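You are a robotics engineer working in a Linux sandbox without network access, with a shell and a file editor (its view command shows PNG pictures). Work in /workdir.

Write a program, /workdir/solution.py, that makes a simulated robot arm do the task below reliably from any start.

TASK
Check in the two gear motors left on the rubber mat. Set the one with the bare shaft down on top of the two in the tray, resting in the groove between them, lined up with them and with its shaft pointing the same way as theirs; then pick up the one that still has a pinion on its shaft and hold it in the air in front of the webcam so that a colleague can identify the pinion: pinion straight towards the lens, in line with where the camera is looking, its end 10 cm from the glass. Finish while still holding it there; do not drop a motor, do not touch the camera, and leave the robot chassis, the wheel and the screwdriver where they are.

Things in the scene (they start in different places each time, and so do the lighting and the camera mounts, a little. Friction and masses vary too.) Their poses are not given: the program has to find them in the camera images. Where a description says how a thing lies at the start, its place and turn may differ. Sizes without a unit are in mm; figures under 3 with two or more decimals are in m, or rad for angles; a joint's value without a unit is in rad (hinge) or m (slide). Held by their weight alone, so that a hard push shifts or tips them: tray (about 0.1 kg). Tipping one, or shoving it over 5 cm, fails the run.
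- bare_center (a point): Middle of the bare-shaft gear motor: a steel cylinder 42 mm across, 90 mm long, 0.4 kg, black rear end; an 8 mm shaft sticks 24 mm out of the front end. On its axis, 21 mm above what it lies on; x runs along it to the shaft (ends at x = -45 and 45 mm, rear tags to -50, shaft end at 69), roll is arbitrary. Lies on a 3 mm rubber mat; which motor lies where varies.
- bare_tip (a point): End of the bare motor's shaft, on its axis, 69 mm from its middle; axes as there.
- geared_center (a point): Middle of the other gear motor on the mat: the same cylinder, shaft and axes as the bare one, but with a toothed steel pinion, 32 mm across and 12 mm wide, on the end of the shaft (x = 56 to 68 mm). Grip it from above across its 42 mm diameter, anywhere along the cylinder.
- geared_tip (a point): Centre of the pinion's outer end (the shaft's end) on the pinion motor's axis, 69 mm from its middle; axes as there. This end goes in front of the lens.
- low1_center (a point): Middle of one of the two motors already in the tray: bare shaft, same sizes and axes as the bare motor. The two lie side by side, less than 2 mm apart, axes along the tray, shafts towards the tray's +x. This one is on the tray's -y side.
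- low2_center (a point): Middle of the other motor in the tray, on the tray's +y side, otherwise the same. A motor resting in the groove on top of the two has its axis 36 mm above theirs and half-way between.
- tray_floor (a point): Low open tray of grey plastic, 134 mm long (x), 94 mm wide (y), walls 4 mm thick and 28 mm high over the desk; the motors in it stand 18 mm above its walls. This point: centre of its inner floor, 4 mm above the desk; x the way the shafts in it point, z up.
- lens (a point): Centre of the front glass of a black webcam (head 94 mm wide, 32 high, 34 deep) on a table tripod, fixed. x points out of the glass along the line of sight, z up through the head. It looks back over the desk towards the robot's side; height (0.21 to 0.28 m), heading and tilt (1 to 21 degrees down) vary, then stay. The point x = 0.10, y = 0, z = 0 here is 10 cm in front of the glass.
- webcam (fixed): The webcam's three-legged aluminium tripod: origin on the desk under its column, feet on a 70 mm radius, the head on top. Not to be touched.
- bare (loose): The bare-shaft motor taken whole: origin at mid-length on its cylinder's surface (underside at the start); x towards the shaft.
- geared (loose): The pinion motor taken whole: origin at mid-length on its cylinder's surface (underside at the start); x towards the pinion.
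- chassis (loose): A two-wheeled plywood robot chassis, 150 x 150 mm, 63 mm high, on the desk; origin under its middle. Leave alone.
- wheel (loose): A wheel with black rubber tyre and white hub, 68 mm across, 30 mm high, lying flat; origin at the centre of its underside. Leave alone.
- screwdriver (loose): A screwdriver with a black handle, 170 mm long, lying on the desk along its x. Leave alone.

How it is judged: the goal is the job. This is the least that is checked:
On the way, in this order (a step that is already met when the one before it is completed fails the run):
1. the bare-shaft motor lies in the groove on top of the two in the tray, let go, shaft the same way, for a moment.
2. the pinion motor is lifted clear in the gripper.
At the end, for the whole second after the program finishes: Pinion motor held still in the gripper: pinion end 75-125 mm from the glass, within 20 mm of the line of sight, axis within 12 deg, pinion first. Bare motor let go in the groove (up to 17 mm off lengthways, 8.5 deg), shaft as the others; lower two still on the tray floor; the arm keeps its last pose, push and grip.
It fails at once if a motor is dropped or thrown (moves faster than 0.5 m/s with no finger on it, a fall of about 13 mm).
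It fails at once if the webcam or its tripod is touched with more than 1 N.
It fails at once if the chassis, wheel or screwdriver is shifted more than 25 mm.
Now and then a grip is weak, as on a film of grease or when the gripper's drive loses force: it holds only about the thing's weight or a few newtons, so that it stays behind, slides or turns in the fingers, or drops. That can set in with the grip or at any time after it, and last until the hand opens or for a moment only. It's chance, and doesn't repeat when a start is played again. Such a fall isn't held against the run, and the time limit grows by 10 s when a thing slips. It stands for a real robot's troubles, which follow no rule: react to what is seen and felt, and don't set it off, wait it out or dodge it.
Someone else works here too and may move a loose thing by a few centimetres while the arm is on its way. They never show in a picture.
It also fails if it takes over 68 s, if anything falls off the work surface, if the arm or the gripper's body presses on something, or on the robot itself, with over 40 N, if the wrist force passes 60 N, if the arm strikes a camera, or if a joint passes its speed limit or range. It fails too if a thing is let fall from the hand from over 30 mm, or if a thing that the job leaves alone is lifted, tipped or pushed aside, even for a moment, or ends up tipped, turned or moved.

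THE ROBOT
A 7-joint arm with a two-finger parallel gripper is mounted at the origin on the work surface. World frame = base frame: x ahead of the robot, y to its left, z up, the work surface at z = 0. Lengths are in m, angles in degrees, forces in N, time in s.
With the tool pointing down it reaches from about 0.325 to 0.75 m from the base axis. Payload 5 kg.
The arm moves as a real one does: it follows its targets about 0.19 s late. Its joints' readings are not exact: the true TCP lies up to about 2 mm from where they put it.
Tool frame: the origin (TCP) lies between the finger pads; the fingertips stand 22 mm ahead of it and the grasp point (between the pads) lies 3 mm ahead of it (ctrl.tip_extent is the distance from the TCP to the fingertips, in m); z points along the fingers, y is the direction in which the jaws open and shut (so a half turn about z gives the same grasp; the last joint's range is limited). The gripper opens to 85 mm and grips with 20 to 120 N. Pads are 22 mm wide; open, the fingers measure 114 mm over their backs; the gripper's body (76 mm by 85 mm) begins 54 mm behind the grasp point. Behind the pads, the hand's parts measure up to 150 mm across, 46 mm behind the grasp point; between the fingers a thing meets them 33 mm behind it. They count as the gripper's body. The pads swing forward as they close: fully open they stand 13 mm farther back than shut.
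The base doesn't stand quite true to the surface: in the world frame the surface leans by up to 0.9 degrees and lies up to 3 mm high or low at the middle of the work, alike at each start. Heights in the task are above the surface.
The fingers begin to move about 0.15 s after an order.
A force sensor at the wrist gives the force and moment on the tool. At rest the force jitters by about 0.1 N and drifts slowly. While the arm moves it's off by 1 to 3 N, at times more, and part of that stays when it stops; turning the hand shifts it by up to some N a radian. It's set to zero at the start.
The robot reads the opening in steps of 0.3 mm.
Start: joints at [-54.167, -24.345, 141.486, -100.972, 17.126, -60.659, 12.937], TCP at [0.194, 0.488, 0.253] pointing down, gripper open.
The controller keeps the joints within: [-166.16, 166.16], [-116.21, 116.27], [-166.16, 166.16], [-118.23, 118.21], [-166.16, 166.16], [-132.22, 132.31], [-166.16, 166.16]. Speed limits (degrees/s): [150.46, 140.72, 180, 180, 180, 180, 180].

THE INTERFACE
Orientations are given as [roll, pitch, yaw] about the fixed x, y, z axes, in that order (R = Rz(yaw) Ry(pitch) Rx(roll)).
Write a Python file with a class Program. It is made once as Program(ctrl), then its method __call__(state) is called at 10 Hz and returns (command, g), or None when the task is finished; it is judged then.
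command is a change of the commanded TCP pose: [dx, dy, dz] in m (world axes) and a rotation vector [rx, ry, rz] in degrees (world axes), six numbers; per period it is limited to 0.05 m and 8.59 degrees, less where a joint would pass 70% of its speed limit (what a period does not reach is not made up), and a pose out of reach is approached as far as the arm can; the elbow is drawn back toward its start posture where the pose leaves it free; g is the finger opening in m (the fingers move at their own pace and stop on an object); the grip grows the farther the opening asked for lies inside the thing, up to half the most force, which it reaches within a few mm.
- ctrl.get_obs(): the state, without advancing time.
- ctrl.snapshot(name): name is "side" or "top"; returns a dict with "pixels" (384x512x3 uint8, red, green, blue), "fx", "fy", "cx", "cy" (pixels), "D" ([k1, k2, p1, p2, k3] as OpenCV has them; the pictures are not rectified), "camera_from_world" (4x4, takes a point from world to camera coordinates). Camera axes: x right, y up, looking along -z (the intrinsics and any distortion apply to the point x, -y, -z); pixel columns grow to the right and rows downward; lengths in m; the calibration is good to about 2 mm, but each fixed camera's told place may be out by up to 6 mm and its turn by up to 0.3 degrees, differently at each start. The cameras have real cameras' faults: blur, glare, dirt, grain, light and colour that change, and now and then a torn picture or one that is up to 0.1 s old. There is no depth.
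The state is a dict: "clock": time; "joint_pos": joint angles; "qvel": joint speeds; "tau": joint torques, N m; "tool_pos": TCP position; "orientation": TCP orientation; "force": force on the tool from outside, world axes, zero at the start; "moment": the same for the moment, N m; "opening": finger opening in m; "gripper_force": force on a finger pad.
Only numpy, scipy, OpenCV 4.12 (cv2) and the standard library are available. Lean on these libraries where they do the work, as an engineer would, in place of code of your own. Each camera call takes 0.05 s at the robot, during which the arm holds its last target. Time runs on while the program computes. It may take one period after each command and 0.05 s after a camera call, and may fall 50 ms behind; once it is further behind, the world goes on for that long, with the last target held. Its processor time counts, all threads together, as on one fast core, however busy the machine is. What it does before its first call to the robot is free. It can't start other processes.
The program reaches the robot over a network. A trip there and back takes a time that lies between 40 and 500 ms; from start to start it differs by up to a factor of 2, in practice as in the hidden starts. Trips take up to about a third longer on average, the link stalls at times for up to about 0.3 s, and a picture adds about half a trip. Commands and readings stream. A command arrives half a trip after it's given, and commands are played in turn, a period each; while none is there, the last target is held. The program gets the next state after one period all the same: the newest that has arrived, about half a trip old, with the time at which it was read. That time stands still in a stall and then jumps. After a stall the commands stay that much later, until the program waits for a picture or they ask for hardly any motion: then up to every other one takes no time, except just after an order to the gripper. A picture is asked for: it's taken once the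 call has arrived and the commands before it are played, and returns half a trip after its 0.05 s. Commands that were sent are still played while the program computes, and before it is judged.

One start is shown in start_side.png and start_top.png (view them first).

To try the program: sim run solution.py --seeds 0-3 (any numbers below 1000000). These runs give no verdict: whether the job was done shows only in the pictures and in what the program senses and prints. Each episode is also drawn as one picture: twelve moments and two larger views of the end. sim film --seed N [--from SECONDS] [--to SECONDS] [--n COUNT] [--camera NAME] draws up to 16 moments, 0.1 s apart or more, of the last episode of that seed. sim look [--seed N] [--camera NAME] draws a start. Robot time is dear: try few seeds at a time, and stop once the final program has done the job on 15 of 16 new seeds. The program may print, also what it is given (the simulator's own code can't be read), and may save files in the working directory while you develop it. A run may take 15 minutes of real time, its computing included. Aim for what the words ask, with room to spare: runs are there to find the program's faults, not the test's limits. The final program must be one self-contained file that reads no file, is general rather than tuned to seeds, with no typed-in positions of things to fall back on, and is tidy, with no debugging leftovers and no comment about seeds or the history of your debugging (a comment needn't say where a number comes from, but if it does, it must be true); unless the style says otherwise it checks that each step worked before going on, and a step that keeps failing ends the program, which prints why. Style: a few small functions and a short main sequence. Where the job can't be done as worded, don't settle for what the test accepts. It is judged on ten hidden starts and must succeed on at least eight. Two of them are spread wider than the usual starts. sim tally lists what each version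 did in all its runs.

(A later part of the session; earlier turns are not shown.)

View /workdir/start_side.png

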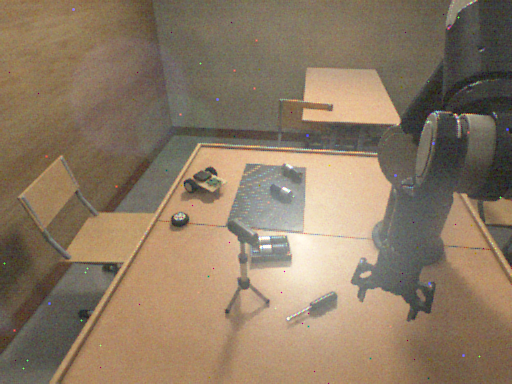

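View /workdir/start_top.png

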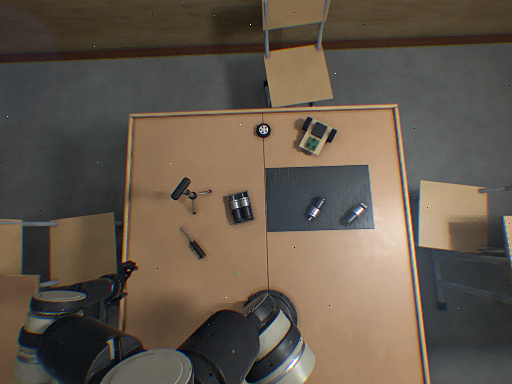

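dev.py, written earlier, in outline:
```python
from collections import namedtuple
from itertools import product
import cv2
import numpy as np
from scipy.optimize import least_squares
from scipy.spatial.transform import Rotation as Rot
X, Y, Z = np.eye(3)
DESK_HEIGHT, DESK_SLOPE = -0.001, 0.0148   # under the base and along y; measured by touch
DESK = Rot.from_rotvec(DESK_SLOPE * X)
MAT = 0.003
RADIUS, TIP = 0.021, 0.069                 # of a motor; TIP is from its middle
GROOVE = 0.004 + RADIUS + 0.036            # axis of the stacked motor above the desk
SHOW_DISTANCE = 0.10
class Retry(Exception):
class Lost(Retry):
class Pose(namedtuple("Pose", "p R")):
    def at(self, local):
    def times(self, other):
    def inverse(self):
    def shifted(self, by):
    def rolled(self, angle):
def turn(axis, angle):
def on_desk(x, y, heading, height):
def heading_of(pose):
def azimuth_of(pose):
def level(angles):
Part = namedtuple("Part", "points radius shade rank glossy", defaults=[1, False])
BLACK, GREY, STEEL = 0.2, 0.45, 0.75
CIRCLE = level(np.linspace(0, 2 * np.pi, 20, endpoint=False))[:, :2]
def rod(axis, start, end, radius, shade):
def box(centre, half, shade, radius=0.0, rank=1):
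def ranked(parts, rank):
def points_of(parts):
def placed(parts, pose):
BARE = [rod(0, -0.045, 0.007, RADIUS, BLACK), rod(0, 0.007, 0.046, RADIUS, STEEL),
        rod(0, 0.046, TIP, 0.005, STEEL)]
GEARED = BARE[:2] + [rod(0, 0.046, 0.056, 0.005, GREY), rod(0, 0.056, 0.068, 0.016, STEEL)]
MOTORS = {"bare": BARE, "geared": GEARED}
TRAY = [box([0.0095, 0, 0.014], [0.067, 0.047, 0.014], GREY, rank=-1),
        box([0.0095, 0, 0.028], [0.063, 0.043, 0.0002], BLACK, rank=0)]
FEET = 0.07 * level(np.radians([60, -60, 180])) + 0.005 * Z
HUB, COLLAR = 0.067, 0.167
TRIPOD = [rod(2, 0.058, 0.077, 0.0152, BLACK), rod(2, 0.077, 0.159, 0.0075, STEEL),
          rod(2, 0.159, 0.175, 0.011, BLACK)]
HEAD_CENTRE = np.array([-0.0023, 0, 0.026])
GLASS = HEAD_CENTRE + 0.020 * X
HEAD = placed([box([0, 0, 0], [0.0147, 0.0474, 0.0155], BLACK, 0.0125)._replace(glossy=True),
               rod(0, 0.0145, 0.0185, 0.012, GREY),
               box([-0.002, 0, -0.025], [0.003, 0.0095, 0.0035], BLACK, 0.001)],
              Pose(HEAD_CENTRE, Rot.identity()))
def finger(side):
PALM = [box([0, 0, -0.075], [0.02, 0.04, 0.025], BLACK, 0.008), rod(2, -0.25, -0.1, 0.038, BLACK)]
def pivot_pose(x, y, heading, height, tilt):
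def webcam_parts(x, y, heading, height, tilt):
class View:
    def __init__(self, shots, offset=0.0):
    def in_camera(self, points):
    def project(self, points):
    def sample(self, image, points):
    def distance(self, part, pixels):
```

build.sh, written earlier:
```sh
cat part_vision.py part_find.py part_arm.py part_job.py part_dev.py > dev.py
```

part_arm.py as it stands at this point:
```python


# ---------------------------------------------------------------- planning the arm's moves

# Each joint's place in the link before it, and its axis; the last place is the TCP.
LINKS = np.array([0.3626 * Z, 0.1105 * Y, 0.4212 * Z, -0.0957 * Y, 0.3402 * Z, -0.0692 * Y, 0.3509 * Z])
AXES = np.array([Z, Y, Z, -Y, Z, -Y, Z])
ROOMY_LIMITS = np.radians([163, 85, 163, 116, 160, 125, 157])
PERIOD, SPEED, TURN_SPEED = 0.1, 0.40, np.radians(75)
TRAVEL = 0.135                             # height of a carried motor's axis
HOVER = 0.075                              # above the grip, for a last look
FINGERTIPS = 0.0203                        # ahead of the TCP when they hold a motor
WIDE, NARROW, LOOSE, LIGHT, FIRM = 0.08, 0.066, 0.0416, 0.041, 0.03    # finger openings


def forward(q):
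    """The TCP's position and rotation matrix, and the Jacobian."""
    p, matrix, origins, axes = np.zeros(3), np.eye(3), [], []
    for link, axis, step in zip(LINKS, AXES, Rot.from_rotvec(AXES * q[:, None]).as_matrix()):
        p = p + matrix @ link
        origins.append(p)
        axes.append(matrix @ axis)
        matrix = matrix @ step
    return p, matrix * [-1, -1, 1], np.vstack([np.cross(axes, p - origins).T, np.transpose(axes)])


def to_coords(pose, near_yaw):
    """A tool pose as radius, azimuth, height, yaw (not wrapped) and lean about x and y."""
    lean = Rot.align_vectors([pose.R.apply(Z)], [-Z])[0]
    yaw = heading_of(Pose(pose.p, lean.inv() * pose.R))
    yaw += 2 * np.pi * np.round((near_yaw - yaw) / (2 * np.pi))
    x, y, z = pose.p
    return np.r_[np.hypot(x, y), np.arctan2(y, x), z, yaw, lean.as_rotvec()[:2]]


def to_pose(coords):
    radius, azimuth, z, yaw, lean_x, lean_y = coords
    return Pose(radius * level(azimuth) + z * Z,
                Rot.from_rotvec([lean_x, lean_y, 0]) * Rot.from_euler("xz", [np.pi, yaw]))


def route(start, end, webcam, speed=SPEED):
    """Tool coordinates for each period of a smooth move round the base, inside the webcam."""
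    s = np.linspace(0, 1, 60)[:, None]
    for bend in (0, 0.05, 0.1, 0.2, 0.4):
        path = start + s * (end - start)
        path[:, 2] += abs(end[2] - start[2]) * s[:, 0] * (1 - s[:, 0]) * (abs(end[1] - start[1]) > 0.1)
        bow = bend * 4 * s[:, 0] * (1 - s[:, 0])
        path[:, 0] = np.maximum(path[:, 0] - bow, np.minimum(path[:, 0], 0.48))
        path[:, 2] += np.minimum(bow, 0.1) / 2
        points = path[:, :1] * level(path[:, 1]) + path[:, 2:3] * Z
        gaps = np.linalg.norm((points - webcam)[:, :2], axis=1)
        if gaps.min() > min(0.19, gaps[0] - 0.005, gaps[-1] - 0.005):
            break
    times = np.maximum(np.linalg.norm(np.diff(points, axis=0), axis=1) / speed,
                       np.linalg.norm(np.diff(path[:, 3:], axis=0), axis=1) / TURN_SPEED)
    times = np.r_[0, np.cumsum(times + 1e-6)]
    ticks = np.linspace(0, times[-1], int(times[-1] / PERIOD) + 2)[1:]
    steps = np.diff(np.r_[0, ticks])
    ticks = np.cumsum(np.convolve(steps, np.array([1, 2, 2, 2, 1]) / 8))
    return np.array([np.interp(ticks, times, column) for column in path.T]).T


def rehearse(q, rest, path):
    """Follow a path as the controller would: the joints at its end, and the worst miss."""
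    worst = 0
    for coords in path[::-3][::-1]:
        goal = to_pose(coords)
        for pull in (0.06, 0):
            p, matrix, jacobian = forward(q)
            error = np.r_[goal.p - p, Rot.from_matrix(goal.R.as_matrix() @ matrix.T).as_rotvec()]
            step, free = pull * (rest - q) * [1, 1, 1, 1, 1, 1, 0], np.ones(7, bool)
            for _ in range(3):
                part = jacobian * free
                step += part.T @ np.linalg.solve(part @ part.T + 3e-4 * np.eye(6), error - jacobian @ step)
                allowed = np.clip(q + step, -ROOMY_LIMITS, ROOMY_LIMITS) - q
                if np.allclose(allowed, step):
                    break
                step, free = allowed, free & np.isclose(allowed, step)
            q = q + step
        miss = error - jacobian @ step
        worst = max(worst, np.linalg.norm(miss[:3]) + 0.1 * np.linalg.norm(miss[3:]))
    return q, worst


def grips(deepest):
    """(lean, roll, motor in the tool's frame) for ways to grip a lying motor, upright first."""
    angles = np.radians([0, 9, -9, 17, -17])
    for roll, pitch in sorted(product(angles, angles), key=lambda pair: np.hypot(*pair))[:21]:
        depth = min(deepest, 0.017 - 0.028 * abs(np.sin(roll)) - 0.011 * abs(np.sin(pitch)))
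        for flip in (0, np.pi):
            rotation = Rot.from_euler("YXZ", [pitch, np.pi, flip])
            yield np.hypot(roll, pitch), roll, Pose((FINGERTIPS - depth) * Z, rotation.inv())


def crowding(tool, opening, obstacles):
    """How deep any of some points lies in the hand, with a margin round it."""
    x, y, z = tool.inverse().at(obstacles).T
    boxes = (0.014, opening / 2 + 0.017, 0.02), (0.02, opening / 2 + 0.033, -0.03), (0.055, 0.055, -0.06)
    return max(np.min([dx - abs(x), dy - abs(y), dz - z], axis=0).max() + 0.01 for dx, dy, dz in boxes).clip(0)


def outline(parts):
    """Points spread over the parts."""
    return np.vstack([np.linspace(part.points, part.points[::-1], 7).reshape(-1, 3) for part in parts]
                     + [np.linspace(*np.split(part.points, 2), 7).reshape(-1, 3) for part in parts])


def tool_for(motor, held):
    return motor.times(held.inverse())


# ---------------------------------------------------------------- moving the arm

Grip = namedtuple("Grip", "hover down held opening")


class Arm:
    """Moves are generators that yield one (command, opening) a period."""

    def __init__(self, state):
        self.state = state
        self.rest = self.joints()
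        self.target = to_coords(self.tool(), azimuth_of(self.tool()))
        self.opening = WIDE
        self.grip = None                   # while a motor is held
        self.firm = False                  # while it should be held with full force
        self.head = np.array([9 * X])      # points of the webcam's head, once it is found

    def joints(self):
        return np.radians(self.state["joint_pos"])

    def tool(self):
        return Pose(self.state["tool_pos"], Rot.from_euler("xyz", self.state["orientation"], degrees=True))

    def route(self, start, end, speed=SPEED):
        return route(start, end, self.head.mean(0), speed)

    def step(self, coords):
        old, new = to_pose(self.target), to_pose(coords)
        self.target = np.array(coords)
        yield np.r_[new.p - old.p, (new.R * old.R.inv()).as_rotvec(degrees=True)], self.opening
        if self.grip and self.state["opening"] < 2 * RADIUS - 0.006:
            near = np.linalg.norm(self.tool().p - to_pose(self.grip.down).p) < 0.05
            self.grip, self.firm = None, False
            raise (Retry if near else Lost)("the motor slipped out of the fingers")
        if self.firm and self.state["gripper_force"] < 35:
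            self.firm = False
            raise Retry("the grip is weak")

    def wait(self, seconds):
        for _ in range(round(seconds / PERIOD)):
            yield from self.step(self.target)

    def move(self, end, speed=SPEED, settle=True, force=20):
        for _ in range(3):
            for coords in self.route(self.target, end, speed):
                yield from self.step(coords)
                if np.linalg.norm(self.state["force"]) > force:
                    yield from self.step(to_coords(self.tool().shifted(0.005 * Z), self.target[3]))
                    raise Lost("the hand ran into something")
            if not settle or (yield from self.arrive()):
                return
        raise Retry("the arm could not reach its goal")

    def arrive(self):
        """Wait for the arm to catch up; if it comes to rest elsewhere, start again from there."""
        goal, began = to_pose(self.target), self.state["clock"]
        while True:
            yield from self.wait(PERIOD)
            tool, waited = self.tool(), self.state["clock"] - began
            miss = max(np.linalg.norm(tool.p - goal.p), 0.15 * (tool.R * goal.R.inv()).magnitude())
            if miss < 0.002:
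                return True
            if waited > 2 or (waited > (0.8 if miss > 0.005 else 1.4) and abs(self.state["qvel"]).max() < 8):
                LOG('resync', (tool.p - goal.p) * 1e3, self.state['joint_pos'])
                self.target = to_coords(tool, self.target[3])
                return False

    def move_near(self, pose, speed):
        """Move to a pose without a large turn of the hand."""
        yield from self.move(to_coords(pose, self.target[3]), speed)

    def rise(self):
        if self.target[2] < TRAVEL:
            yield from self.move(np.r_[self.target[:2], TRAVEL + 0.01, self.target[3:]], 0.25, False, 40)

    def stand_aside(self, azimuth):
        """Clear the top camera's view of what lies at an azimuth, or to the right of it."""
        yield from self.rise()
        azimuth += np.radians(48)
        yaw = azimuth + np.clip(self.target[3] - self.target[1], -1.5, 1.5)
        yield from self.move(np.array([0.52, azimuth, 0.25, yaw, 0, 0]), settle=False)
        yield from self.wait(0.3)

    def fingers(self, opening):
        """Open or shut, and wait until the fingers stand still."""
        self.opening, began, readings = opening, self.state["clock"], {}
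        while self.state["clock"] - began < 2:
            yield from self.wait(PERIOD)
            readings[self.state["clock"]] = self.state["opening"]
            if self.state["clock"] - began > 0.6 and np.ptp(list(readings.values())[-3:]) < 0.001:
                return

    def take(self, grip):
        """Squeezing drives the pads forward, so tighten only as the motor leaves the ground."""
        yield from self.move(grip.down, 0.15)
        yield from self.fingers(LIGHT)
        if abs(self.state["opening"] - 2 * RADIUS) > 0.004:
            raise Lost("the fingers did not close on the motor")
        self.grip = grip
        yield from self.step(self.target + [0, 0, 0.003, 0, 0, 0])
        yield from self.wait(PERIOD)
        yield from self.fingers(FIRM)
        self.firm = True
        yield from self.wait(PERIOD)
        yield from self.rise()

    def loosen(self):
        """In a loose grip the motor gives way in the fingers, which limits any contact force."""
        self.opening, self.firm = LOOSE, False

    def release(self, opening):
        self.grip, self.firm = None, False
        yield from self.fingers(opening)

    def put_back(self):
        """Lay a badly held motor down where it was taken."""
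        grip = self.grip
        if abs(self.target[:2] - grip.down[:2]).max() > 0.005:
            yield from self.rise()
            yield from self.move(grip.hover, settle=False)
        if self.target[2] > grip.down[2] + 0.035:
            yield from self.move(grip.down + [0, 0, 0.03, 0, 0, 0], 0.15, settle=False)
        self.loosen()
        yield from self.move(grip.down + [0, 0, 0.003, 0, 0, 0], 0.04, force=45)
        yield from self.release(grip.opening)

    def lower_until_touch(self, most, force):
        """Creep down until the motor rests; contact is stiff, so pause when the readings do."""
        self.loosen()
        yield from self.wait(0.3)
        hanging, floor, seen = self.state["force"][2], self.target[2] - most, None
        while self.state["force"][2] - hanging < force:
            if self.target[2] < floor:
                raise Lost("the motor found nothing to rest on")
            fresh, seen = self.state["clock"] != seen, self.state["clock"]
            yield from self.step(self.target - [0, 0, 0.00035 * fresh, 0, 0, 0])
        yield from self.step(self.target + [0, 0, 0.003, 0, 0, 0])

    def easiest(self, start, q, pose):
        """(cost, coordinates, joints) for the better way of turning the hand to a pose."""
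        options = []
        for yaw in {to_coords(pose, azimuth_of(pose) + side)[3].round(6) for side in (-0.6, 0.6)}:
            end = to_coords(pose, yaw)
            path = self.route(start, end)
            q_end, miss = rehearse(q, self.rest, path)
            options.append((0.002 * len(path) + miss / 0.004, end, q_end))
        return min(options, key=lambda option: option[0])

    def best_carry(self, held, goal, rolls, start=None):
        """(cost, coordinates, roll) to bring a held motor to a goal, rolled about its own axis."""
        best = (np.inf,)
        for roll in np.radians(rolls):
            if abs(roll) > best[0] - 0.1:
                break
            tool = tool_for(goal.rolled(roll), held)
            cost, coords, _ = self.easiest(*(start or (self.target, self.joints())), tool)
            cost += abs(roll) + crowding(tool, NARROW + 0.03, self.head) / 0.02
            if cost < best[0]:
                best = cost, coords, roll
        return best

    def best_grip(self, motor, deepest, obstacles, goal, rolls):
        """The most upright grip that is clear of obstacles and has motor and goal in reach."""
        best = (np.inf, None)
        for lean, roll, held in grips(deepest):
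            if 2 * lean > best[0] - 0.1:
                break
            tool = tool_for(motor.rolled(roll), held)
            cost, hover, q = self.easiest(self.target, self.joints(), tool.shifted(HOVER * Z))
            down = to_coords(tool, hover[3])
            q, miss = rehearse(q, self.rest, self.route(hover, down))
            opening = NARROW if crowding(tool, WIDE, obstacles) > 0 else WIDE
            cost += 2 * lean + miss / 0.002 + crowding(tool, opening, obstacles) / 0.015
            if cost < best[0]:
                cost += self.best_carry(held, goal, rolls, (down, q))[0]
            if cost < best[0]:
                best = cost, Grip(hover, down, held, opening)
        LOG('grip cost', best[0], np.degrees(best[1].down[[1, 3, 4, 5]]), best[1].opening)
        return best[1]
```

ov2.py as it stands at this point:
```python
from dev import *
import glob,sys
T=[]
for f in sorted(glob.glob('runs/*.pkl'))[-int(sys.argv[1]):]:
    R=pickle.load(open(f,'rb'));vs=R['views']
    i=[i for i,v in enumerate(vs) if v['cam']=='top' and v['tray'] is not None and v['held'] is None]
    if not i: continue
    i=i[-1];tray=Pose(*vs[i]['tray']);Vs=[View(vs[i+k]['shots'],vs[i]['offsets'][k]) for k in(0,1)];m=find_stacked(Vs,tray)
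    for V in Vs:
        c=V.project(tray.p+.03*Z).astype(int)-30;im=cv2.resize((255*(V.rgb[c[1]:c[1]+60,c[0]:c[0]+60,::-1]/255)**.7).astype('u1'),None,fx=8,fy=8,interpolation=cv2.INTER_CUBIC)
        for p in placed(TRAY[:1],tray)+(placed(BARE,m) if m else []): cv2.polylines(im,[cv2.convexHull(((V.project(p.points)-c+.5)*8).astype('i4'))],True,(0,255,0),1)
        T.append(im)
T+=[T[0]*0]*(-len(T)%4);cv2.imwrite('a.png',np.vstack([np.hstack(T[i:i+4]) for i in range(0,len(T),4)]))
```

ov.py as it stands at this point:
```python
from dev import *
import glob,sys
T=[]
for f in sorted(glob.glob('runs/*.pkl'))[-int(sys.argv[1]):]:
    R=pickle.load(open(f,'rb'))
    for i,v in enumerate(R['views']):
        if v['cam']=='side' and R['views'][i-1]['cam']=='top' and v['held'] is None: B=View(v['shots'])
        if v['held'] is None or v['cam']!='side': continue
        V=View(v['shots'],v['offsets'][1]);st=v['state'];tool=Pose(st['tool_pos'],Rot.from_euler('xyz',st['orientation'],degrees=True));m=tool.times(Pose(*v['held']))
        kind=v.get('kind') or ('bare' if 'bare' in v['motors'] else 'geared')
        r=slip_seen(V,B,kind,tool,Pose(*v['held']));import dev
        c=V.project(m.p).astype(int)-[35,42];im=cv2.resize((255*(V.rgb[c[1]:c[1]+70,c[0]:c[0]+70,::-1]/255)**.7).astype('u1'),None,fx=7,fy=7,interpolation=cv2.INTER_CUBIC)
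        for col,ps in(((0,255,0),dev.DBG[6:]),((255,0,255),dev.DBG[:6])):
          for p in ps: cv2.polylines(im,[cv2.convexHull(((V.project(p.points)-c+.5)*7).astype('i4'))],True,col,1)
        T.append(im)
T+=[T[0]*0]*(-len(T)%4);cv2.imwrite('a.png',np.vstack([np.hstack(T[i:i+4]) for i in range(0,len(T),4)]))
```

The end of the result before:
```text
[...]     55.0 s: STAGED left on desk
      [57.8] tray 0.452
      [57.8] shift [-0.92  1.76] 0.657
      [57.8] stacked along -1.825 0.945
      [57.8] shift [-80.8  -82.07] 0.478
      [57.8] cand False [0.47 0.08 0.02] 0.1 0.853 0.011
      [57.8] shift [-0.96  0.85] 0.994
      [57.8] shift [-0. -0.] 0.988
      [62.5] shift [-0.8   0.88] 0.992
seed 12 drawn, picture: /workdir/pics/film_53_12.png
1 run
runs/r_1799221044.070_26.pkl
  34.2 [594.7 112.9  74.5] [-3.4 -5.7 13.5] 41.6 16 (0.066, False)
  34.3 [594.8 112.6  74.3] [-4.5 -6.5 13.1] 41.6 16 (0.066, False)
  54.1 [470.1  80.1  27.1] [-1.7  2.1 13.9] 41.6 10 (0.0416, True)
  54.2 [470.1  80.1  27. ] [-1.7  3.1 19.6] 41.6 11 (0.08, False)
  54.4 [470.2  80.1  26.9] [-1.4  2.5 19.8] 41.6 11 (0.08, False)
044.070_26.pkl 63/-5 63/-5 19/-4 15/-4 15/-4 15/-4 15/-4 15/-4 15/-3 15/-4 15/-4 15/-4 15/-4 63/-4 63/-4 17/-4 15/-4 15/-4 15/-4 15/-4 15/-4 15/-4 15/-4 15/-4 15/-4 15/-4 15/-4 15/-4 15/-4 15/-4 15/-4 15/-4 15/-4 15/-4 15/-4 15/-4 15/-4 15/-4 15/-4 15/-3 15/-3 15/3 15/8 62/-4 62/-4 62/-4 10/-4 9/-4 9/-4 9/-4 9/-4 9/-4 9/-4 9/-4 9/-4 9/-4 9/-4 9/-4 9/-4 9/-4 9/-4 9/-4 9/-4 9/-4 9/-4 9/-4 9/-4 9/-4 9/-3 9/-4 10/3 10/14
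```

```bash
cd /workdir; sed -i 's/0.1, 0.40, np.radians(75)/0.1, 0.43, np.radians(80)/' part_arm.py; sh build.sh; sim run dev.py --seeds 50-57 | grep -v "cand\|slip \[\|drawn\|\] tray"
```

```text
seed 50: ran (38.03 s, 2.91 s of it while the program computed)
  peaks (forces smoothed over 0.04 s; joint_speed as a share of its limit): {'wrist_N': 20.97, 'joint_speed': 0.55}
  printed:
      file runs/r_1799221126.314_807.pkl
      [0.0] grip cost 0.153 [ -22.83 -187.5     0.85    0.  ] 0.066
      [6.5] shift [ 1.79 -1.31] 0.971
      [12.4] shift [-0.  0.] 0.976
      [12.4] error [-1.52  0.08  1.55]
      [17.9] touch [ 0.11  0.09 -0.46]
      [21.7] shift [  5.28 -23.45] 0.613
      [21.7] stacked along -2.486 1.005
      [21.7] grip cost 0.345 [-34.61  37.5    0.85   0.  ] 0.08
      [26.9] shift [0.88 0.07] 0.989
      [35.0] error [-11.79   2.21   3.91]
    Done: the bare motor is stacked and the pinion is held before the lens.
seed 51: ran (37.38 s, 3.1 s of it while the program computed)
  peaks (forces smoothed over 0.04 s; joint_speed as a share of its limit): {'wrist_N': 25.53, 'joint_speed': 0.47}
  printed:
      file runs/r_1799221126.462_81.pkl
      [0.0] grip cost 0.494 [ -30.51 -202.47   -7.47    3.44] 0.08
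      [6.9] shift [-2.09  3.01] 0.955
      [14.3] shift [0.65 0.08] 0.953
      [14.3] error [-0.31 -1.   -0.66]
      [19.1] touch [ 0.13 -0.05  0.91]
      [22.5] shift [ 76.33 -13.08] 0.612
      [22.5] stacked along -7.58 0.915
      [22.5] grip cost 0.154 [-22.34   7.5    0.85   0.  ] 0.08
      [27.0] shift [-0.82 -0.1 ] 0.965
      [34.6] error [-2.46  2.17 -2.72]
    Done: the bare motor is stacked and the pinion is held before the lens.
seed 52: ran (39.93 s, 3.35 s of it while the program computed)
  peaks (forces smoothed over 0.04 s; joint_speed as a share of its limit): {'wrist_N': 21.27, 'joint_speed': 0.4}
  printed:
      file runs/r_1799221126.368_811.pkl
      [0.0] grip cost 0.174 [-23.22 -22.5    0.85   0.  ] 0.08
      [5.9] shift [-1.55 -1.62] 0.987
      [12.5] shift [ 0.19 -0.84] 0.989
      [12.5] error [-0.04 -1.93  3.51]
      [20.1] touch [0.42 0.68 0.04]
      [23.4] shift [0.93 5.33] 0.674
      [23.4] stacked along 1.127 0.9
      [23.4] grip cost 0.524 [ -32.6  -112.47   -7.47    3.44] 0.08
      [28.8] shift [ 0.18 -1.74] 0.995
      [37.0] error [-6.97 -0.76  5.66]
    Done: the bare motor is stacked and the pinion is held before the lens.
seed 53: ran (39.63 s, 2.62 s of it while the program computed)
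  peaks (forces smoothed over 0.04 s; joint_speed as a share of its limit): {'wrist_N': 28.53, 'joint_speed': 0.43}
  printed:
      file runs/r_1799221126.292_529.pkl
      [0.0] grip cost 0.451 [ -27.66 -120.      0.85   -0.  ] 0.08
      [5.7] shift [0.61 1.67] 0.984
      [12.6] shift [-0.53 -0.86] 0.991
      [12.6] error [-1.46 -3.34  5.6 ]
      [19.1] touch [0.1  0.46 1.2 ]
      [23.1] shift [  4.67 -27.53] 0.634
      [23.1] stacked along -1.46 0.989
      [23.1] grip cost 0.194 [-16.18  15.     0.85   0.  ] 0.08
      [28.7] shift [-0.61 -1.46] 0.986
      [36.5] error [-7.5   1.89  5.65]
    Done: the bare motor is stacked and the pinion is held before the lens.
seed 54: ran (40.83 s, 2.83 s of it while the program computed)
  peaks (forces smoothed over 0.04 s; joint_speed as a share of its limit): {'wrist_N': 11.61, 'joint_speed': 0.48}; upsets: ['bare was moved 30 mm at 4.7 s']
  printed:
      file runs/r_1799221169.024_876.pkl
      [0.0] grip cost 0.166 [-25.31 120.     0.85  -0.  ] 0.08
      [5.3] shift [-17.55 -19.51] 0.915
      [5.3] grip cost 0.139 [-28.19 -60.     0.85  -0.  ] 0.08
      [16.6] shift [0.64 0.09] 0.961
      [16.6] error [ 2.72 -1.68  2.13]
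      [21.8] touch [ 0.11  0.3  -0.06]
      [25.1] shift [-2.72  0.86] 0.767
      [25.1] stacked along 0.193 0.809
      [25.1] grip cost 0.146 [-25.84 -82.5    0.85  -0.  ] 0.08
      [30.9] shift [ 1.04 -1.36] 0.887
      [38.0] error [3.42 1.48 2.07]
    Done: the bare motor is stacked and the pinion is held before the lens.
seed 55: stopped at 78.00 s: out of time (78.0 s, 4.28 s of it while the program computed)
  peaks (forces smoothed over 0.04 s; joint_speed as a share of its limit): {'wrist_N': 27.88, 'joint_speed': 0.56}; upsets: ['bare was moved 21 mm at 4.8 s']
  printed:
      file runs/r_1799221170.337_850.pkl
      [0.0] grip cost 0.621 [-40.42 -82.51  -8.08  -1.17] 0.08
      [6.0] shift [ 9.55 20.51] 0.794
    6.0 s: the bare motor is not where it was
      [9.7] shift [-0. -0.] 0.958
      [9.7] grip cost 0.414 [-38.61 -90.     0.85  -0.  ] 0.08
      [14.8] shift [-1.9   2.92] 0.902
      [23.2] shift [-1.57  0.84] 0.926
      [23.2] error [-1.51  1.48 -3.08]
      [28.1] touch [0.26 0.49 1.9 ]
      [31.3] shift [-0.92  1.78] 0.686
      [31.3] stacked along -6.114 0.96
      [31.3] grip cost 0.203 [-13.09 -37.5    0.85   0.  ] 0.08
      [36.5] shift [-0.12  1.27] 0.945
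      [43.4] error [7.42 2.94 1.58]
    43.4 s: the geared motor has slid or turned in the fingers
      [48.5] grip cost 0.137 [-13.09 -37.5    0.85   0.  ] 0.08
      [49.5] shift [-1.68  1.07] 0.931
      [56.5] error [5.75 3.05 0.89]
    56.5 s: the geared motor has slid or turned in the fingers
      [61.8] grip cost 0.137 [-13.09 -37.5    0.85   0.  ] 0.08
      [62.8] shift [-1.8   2.34] 0.928
      [69.6] error [6.37 3.4  1.14]
    69.6 s: the geared motor has slid or turned in the fingers
      [74.6] grip cost 0.136 [-13.09 -37.5    0.85   0.  ] 0.08
      [75.5] shift [-1.8   2.34] 0.926
seed 56: ran (36.07 s, 2.92 s of it while the program computed)
  peaks (forces smoothed over 0.04 s; joint_speed as a share of its limit): {'wrist_N': 13.4, 'joint_speed': 0.44}
  printed:
      file runs/r_1799221170.823_190.pkl
      [0.0] grip cost 0.151 [-13.41 -97.5    0.85  -0.  ] 0.08
      [5.4] shift [-0.93  1.18] 0.933
      [12.0] shift [ 0.94 -1.82] 0.941
      [12.0] error [ 1.9  -0.61  0.92]
      [17.1] touch [0.05 0.46 1.01]
      [20.9] shift [-2.67  1.84] 0.747
      [20.9] stacked along -1.26 0.926
      [20.9] grip cost 0.297 [-34.25 -82.5    0.85  -0.  ] 0.08
      [26.0] shift [0.7  3.11] 0.943
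      [33.1] error [ 5.71 -1.07  2.2 ]
    Done: the bare motor is stacked and the pinion is held before the lens.
seed 57: ran (38.36 s, 2.84 s of it while the program computed)
  peaks (forces smoothed over 0.04 s; joint_speed as a share of its limit): {'wrist_N': 16.04, 'joint_speed': 0.45}
  printed:
      file runs/r_1799221171.663_999.pkl
      [0.0] grip cost 0.194 [ -32.05 -127.5     0.85   -0.  ] 0.08
      [6.1] shift [-0.67 -1.68] 0.957
      [15.2] shift [1.06 1.05] 0.942
      [15.2] error [ 1.65 -0.96  1.56]
      [19.0] touch [0.33 0.69 4.86]
      [22.3] shift [-2.65  3.5 ] 0.747
      [22.3] stacked along -0.409 0.832
      [22.3] grip cost 0.152 [-11.89  60.     0.85   0.  ] 0.08
      [27.0] shift [ 1.02 -1.15] 0.967
      [35.4] error [ 0.43 -2.5   5.61]
    Done: the bare motor is stacked and the pinion is held before the lens.
8 run
```

```bash
cd /workdir; cat > ov2.py <<'E'
from dev import *
import glob,sys,dev
dev.LOG=lambda *a:0
T=[]
for f in sorted(glob.glob('runs/*.pkl'))[-int(sys.argv[1]):]:
    R=pickle.load(open(f,'rb'));vs=R['views']
    i=[i for i,v in enumerate(vs) if v['cam']=='top' and v['tray'] is not None and v['held'] is None]
    if not i: continue
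    i=i[-1];tray=Pose(*vs[i]['tray']);Vs=[View(vs[i+k]['shots'],vs[i]['offsets'][k]) for k in(0,1)]
    for V in Vs:
        c=V.project(tray.p+.03*Z).astype(int)-30;im=cv2.resize((255*(V.rgb[c[1]:c[1]+60,c[0]:c[0]+60,::-1]/255)**.7).astype('u1'),None,fx=5.5,fy=5.5,interpolation=cv2.INTER_CUBIC)
        cv2.putText(im,f[-11:-4],(3,15),0,.5,(0,0,255),1);T.append(im)
T+=[T[0]*0]*(-len(T)%6);cv2.imwrite('b.png',np.vstack([np.hstack(T[i:i+6]) for i in range(0,len(T),6)]))
E
python3 ov2.py 8; sed -i "s/if v\['held'\] is None or v\['cam'\]!='side': continue/if v['held'] is None or v['cam']!='side' or (len(sys.argv)>2 and v['kind']!=sys.argv[2]): continue/" ov.py; python3 ov.py 8 geared
python3 - <<'E'
import pickle,glob,numpy as np
S=pickle.load(open(glob.glob('runs/*337_850*')[0],'rb'))['states']
for st,t,h in S:
    if h and h[1] and 37<st['clock']<48.5 : print('%.1f:%.1f/%.0f/%.1f'%(st['clock'],st['opening']*1e3,st['gripper_force'],st['force'][2]),end=' ')
E
```

View /workdir/a.png

View /workdir/b.png

```text
  [0.0] slip [ 3.72 -5.84 -3.96] [ 3.79 -7.51 -5.52  3.82] 0.234 0.976
  [0.0] slip [ 5.12 -3.77 -7.29] [  4.84  -3.44 -10.33  -3.64] 0.243 0.985
  [0.0] slip [ 1.44 -5.94 -4.81] [ 1.37 -7.48 -6.24  3.94] 0.193 0.954
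  [0.0] slip [ 0.99  3.35 -2.73] [ 0.63  2.11 -3.09  2.44] 0.251 0.997
  [0.0] slip [ 2.96 -1.61  5.63] [ 2.58 -3.79  4.34  4.6 ] 0.193 0.948
  [0.0] slip [ 4.69 -1.05 10.88] [ 4.69 -2.24  7.93 14.54] 0.292 0.955
  [0.0] slip [ 4.42 -0.3   8.85] [ 4.51 -1.92  7.34 14.61] 0.321 0.959
  [0.0] slip [ 5.02 -0.5   9.92] [ 4.97 -2.16  6.25 13.82] 0.358 0.964
  [0.0] slip [-0.35 -2.49  6.27] [-0.34 -2.57  6.44 -0.12] 0.271 1.0
  [0.0] slip [-0.08 -6.47  2.46] [-0.06 -7.56  2.01  2.53] 0.227 0.974
39.1:41.6/26/28.0 39.1:41.6/26/23.1 39.3:41.6/26/-4.2 39.3:41.6/26/-4.2 39.5:40.3/61/-4.5 39.5:40.3/61/-4.5 39.7:40.3/61/-4.4 39.8:40.3/61/-4.4 39.9:40.3/61/-4.4 40.0:40.3/61/-4.3 40.1:40.3/61/-4.7 40.2:40.3/61/-5.3 40.3:40.3/61/-5.4 40.4:40.3/61/-5.4 40.5:40.3/61/-5.8 40.6:40.3/61/-3.3 40.7:40.3/61/-3.5 40.8:40.3/61/-3.6 40.9:40.3/61/-3.2 41.0:40.3/61/-3.7 41.0:40.3/61/-4.6 41.1:40.3/61/-5.2 41.3:40.3/61/-4.8 41.4:40.3/61/-4.9 41.5:40.3/61/-4.3 41.5:40.3/61/-3.9 41.6:40.3/61/-4.7 41.8:40.3/61/-4.8 41.9:40.3/61/-5.6 42.0:40.3/61/-5.7 42.1:40.3/61/-5.8 42.2:40.3/61/-5.0 42.3:40.3/61/-6.0 42.4:40.3/61/-3.8 42.5:40.3/61/-4.0 42.6:40.3/61/-4.9 42.6:40.3/61/-4.2 42.8:40.3/61/-4.9 42.9:40.3/61/-4.8 43.0:40.3/61/-3.7 43.1:40.3/61/-3.9 43.1:40.3/61/-4.6 43.3:40.3/61/-4.8 43.4:40.3/61/-4.6 44.2:40.3/61/-4.5 44.3:40.3/61/-4.5 44.4:40.3/61/-4.0 44.5:40.3/61/-4.0 44.6:40.3/61/-5.2 44.7:40.3/61/-4.4 44.8:40.3/61/-4.3 44.9:40.3/61/-4.9 45.0:40.3/61/-4.9 45.1:40.3/61/-4.5 45.2:40.3/61/-5.7 45.3:40.3/61/-3.6 45.4:40.3/61/-4.1 45.5:40.3/61/-4.6 45.6:40.3/61/-5.6 45.7:40.3/61/-4.8 45.8:40.3/61/-5.1 45.9:40.3/61/-4.8 46.0:40.3/61/-4.4 46.1:40.3/61/-3.8 46.2:40.3/61/-3.8 46.3:40.3/61/-4.5 46.4:40.3/61/-5.3 46.5:40.3/61/-4.7 46.6:40.3/61/-4.8 46.7:40.3/61/-4.5 46.8:41.6/22/-4.6 46.9:41.6/22/-4.4 47.0:41.6/22/-4.3 47.1:41.6/22/-5.2 47.2:41.6/22/-5.1 47.3:41.6/22/-4.8 47.4:41.6/22/-4.6 47.5:41.6/22/-4.1 47.6:41.6/22/-4.1 47.7:41.6/22/-4.6
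```

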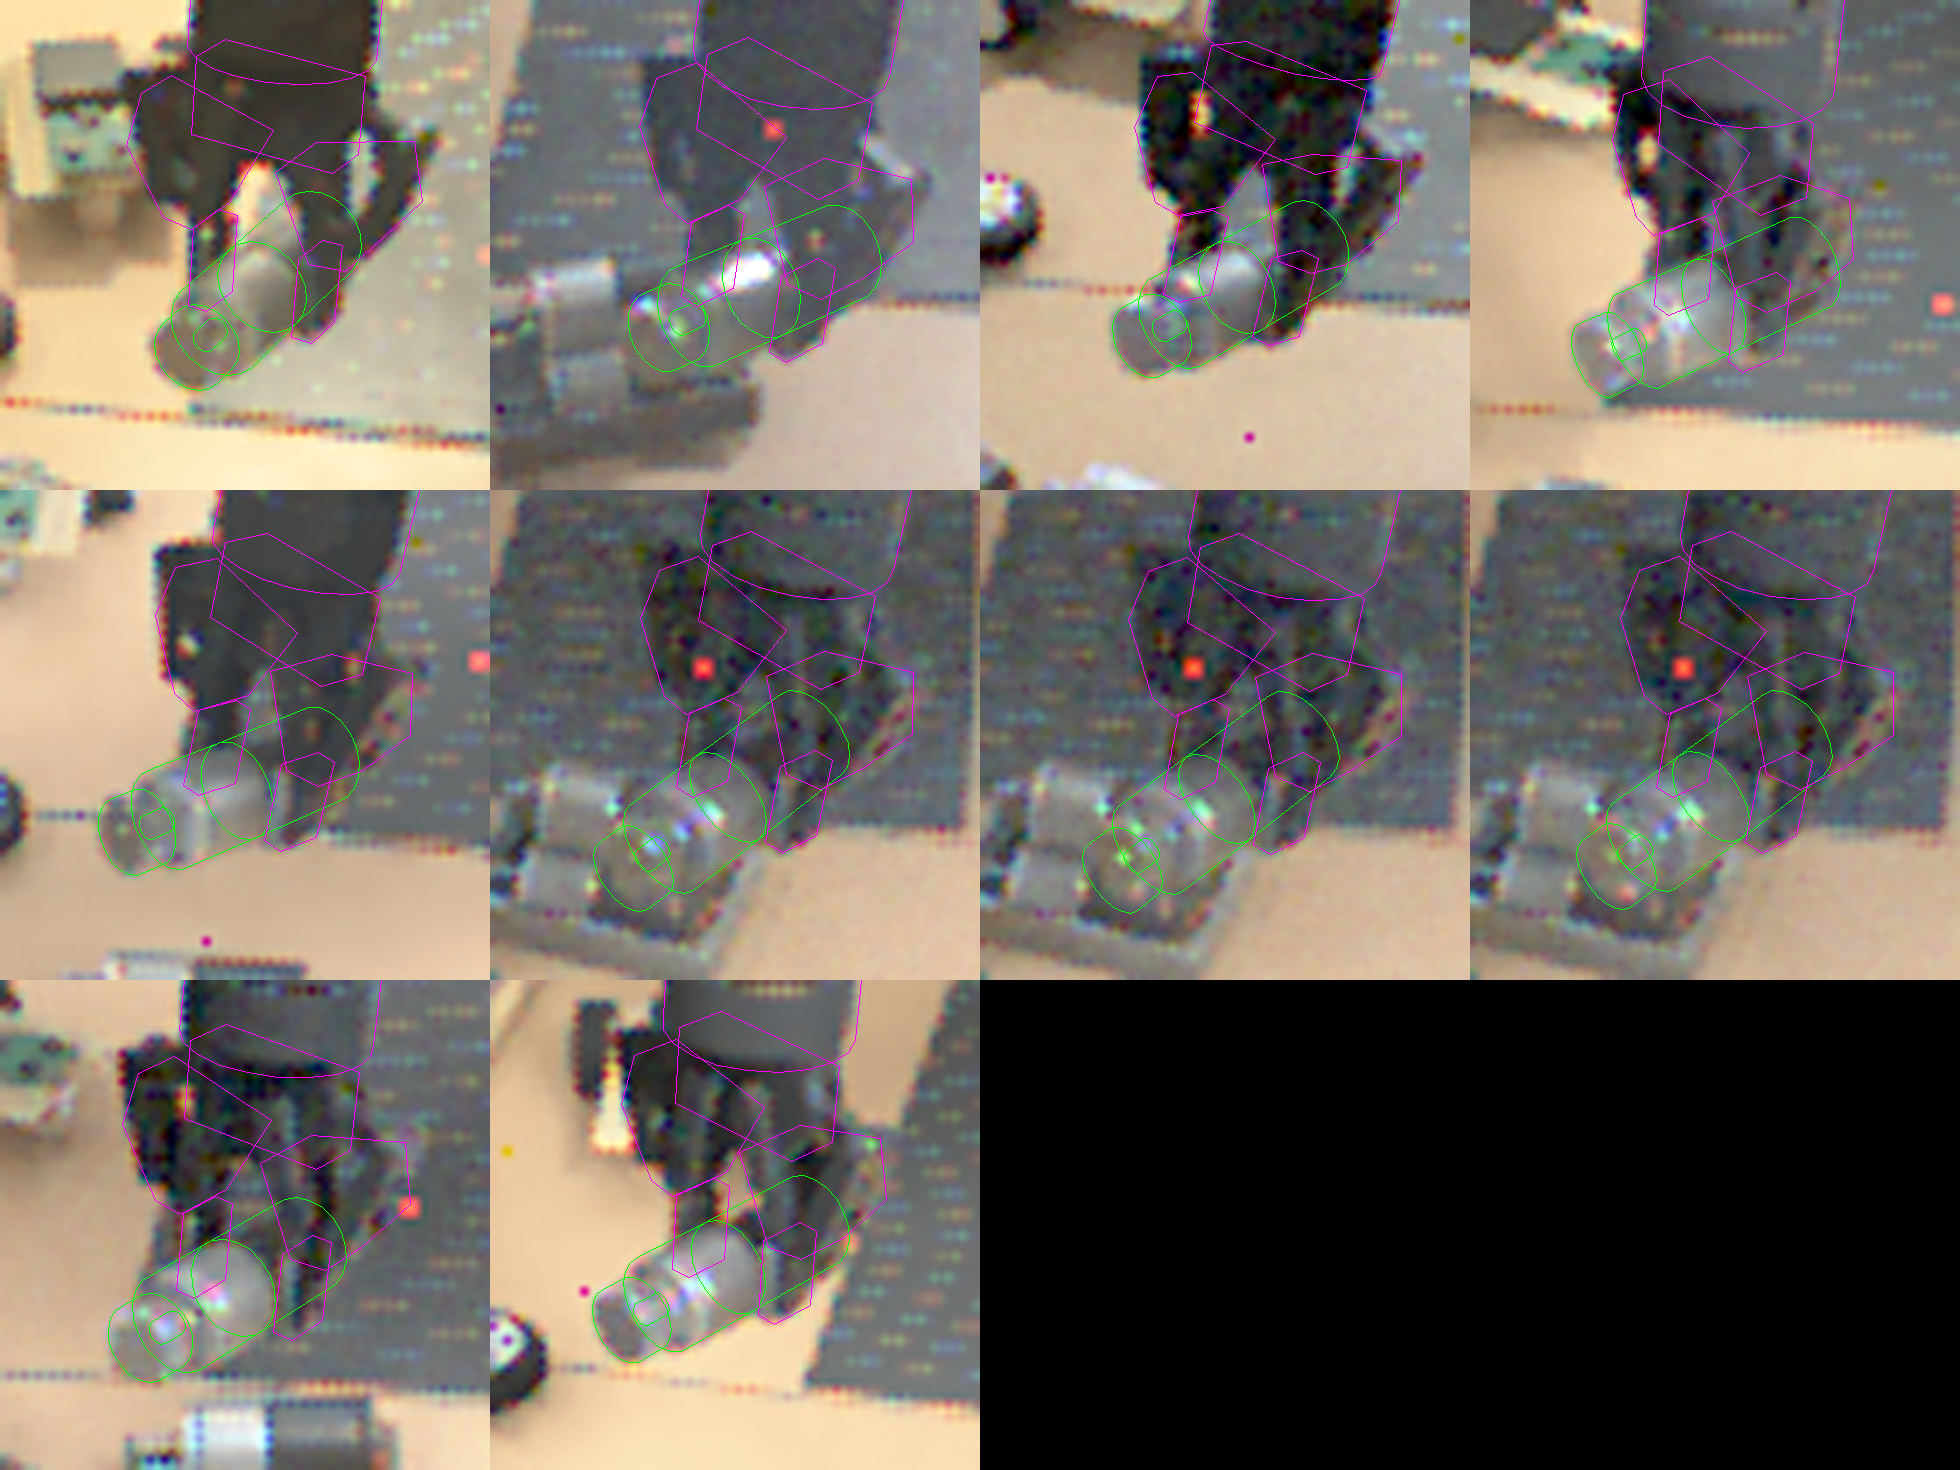

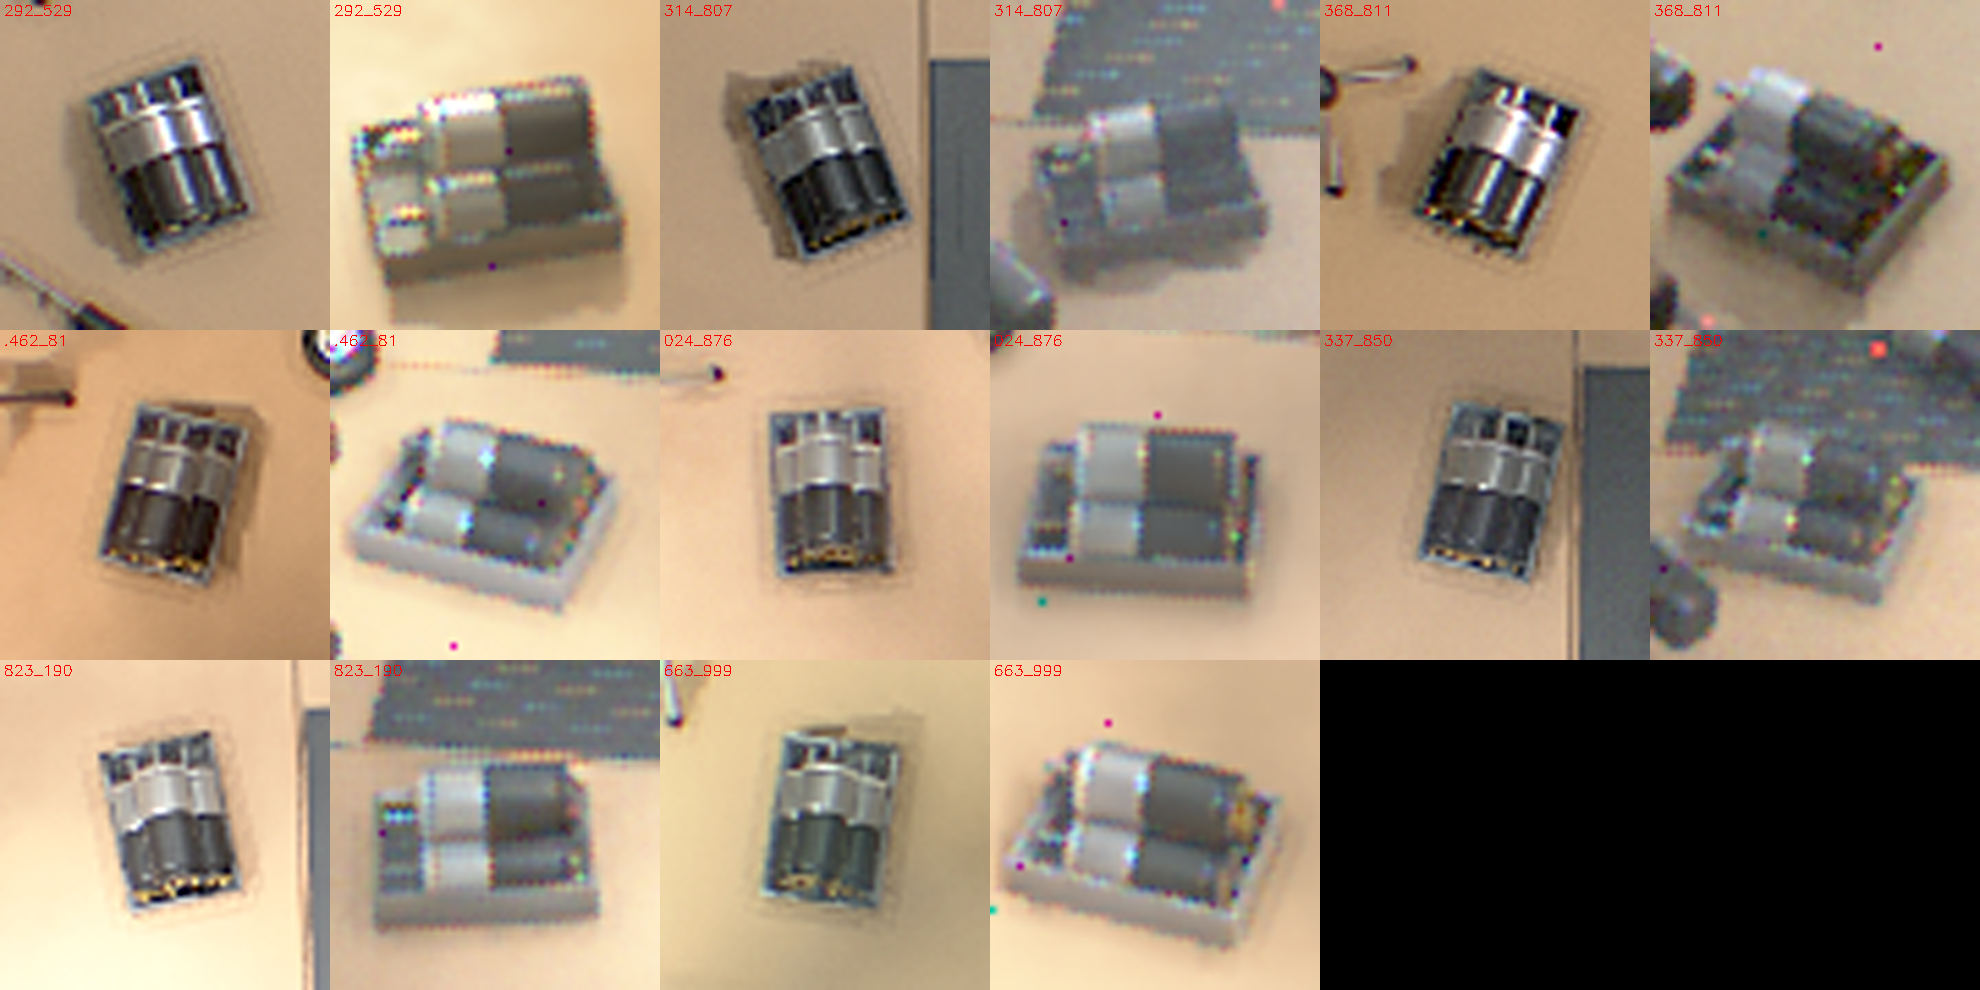

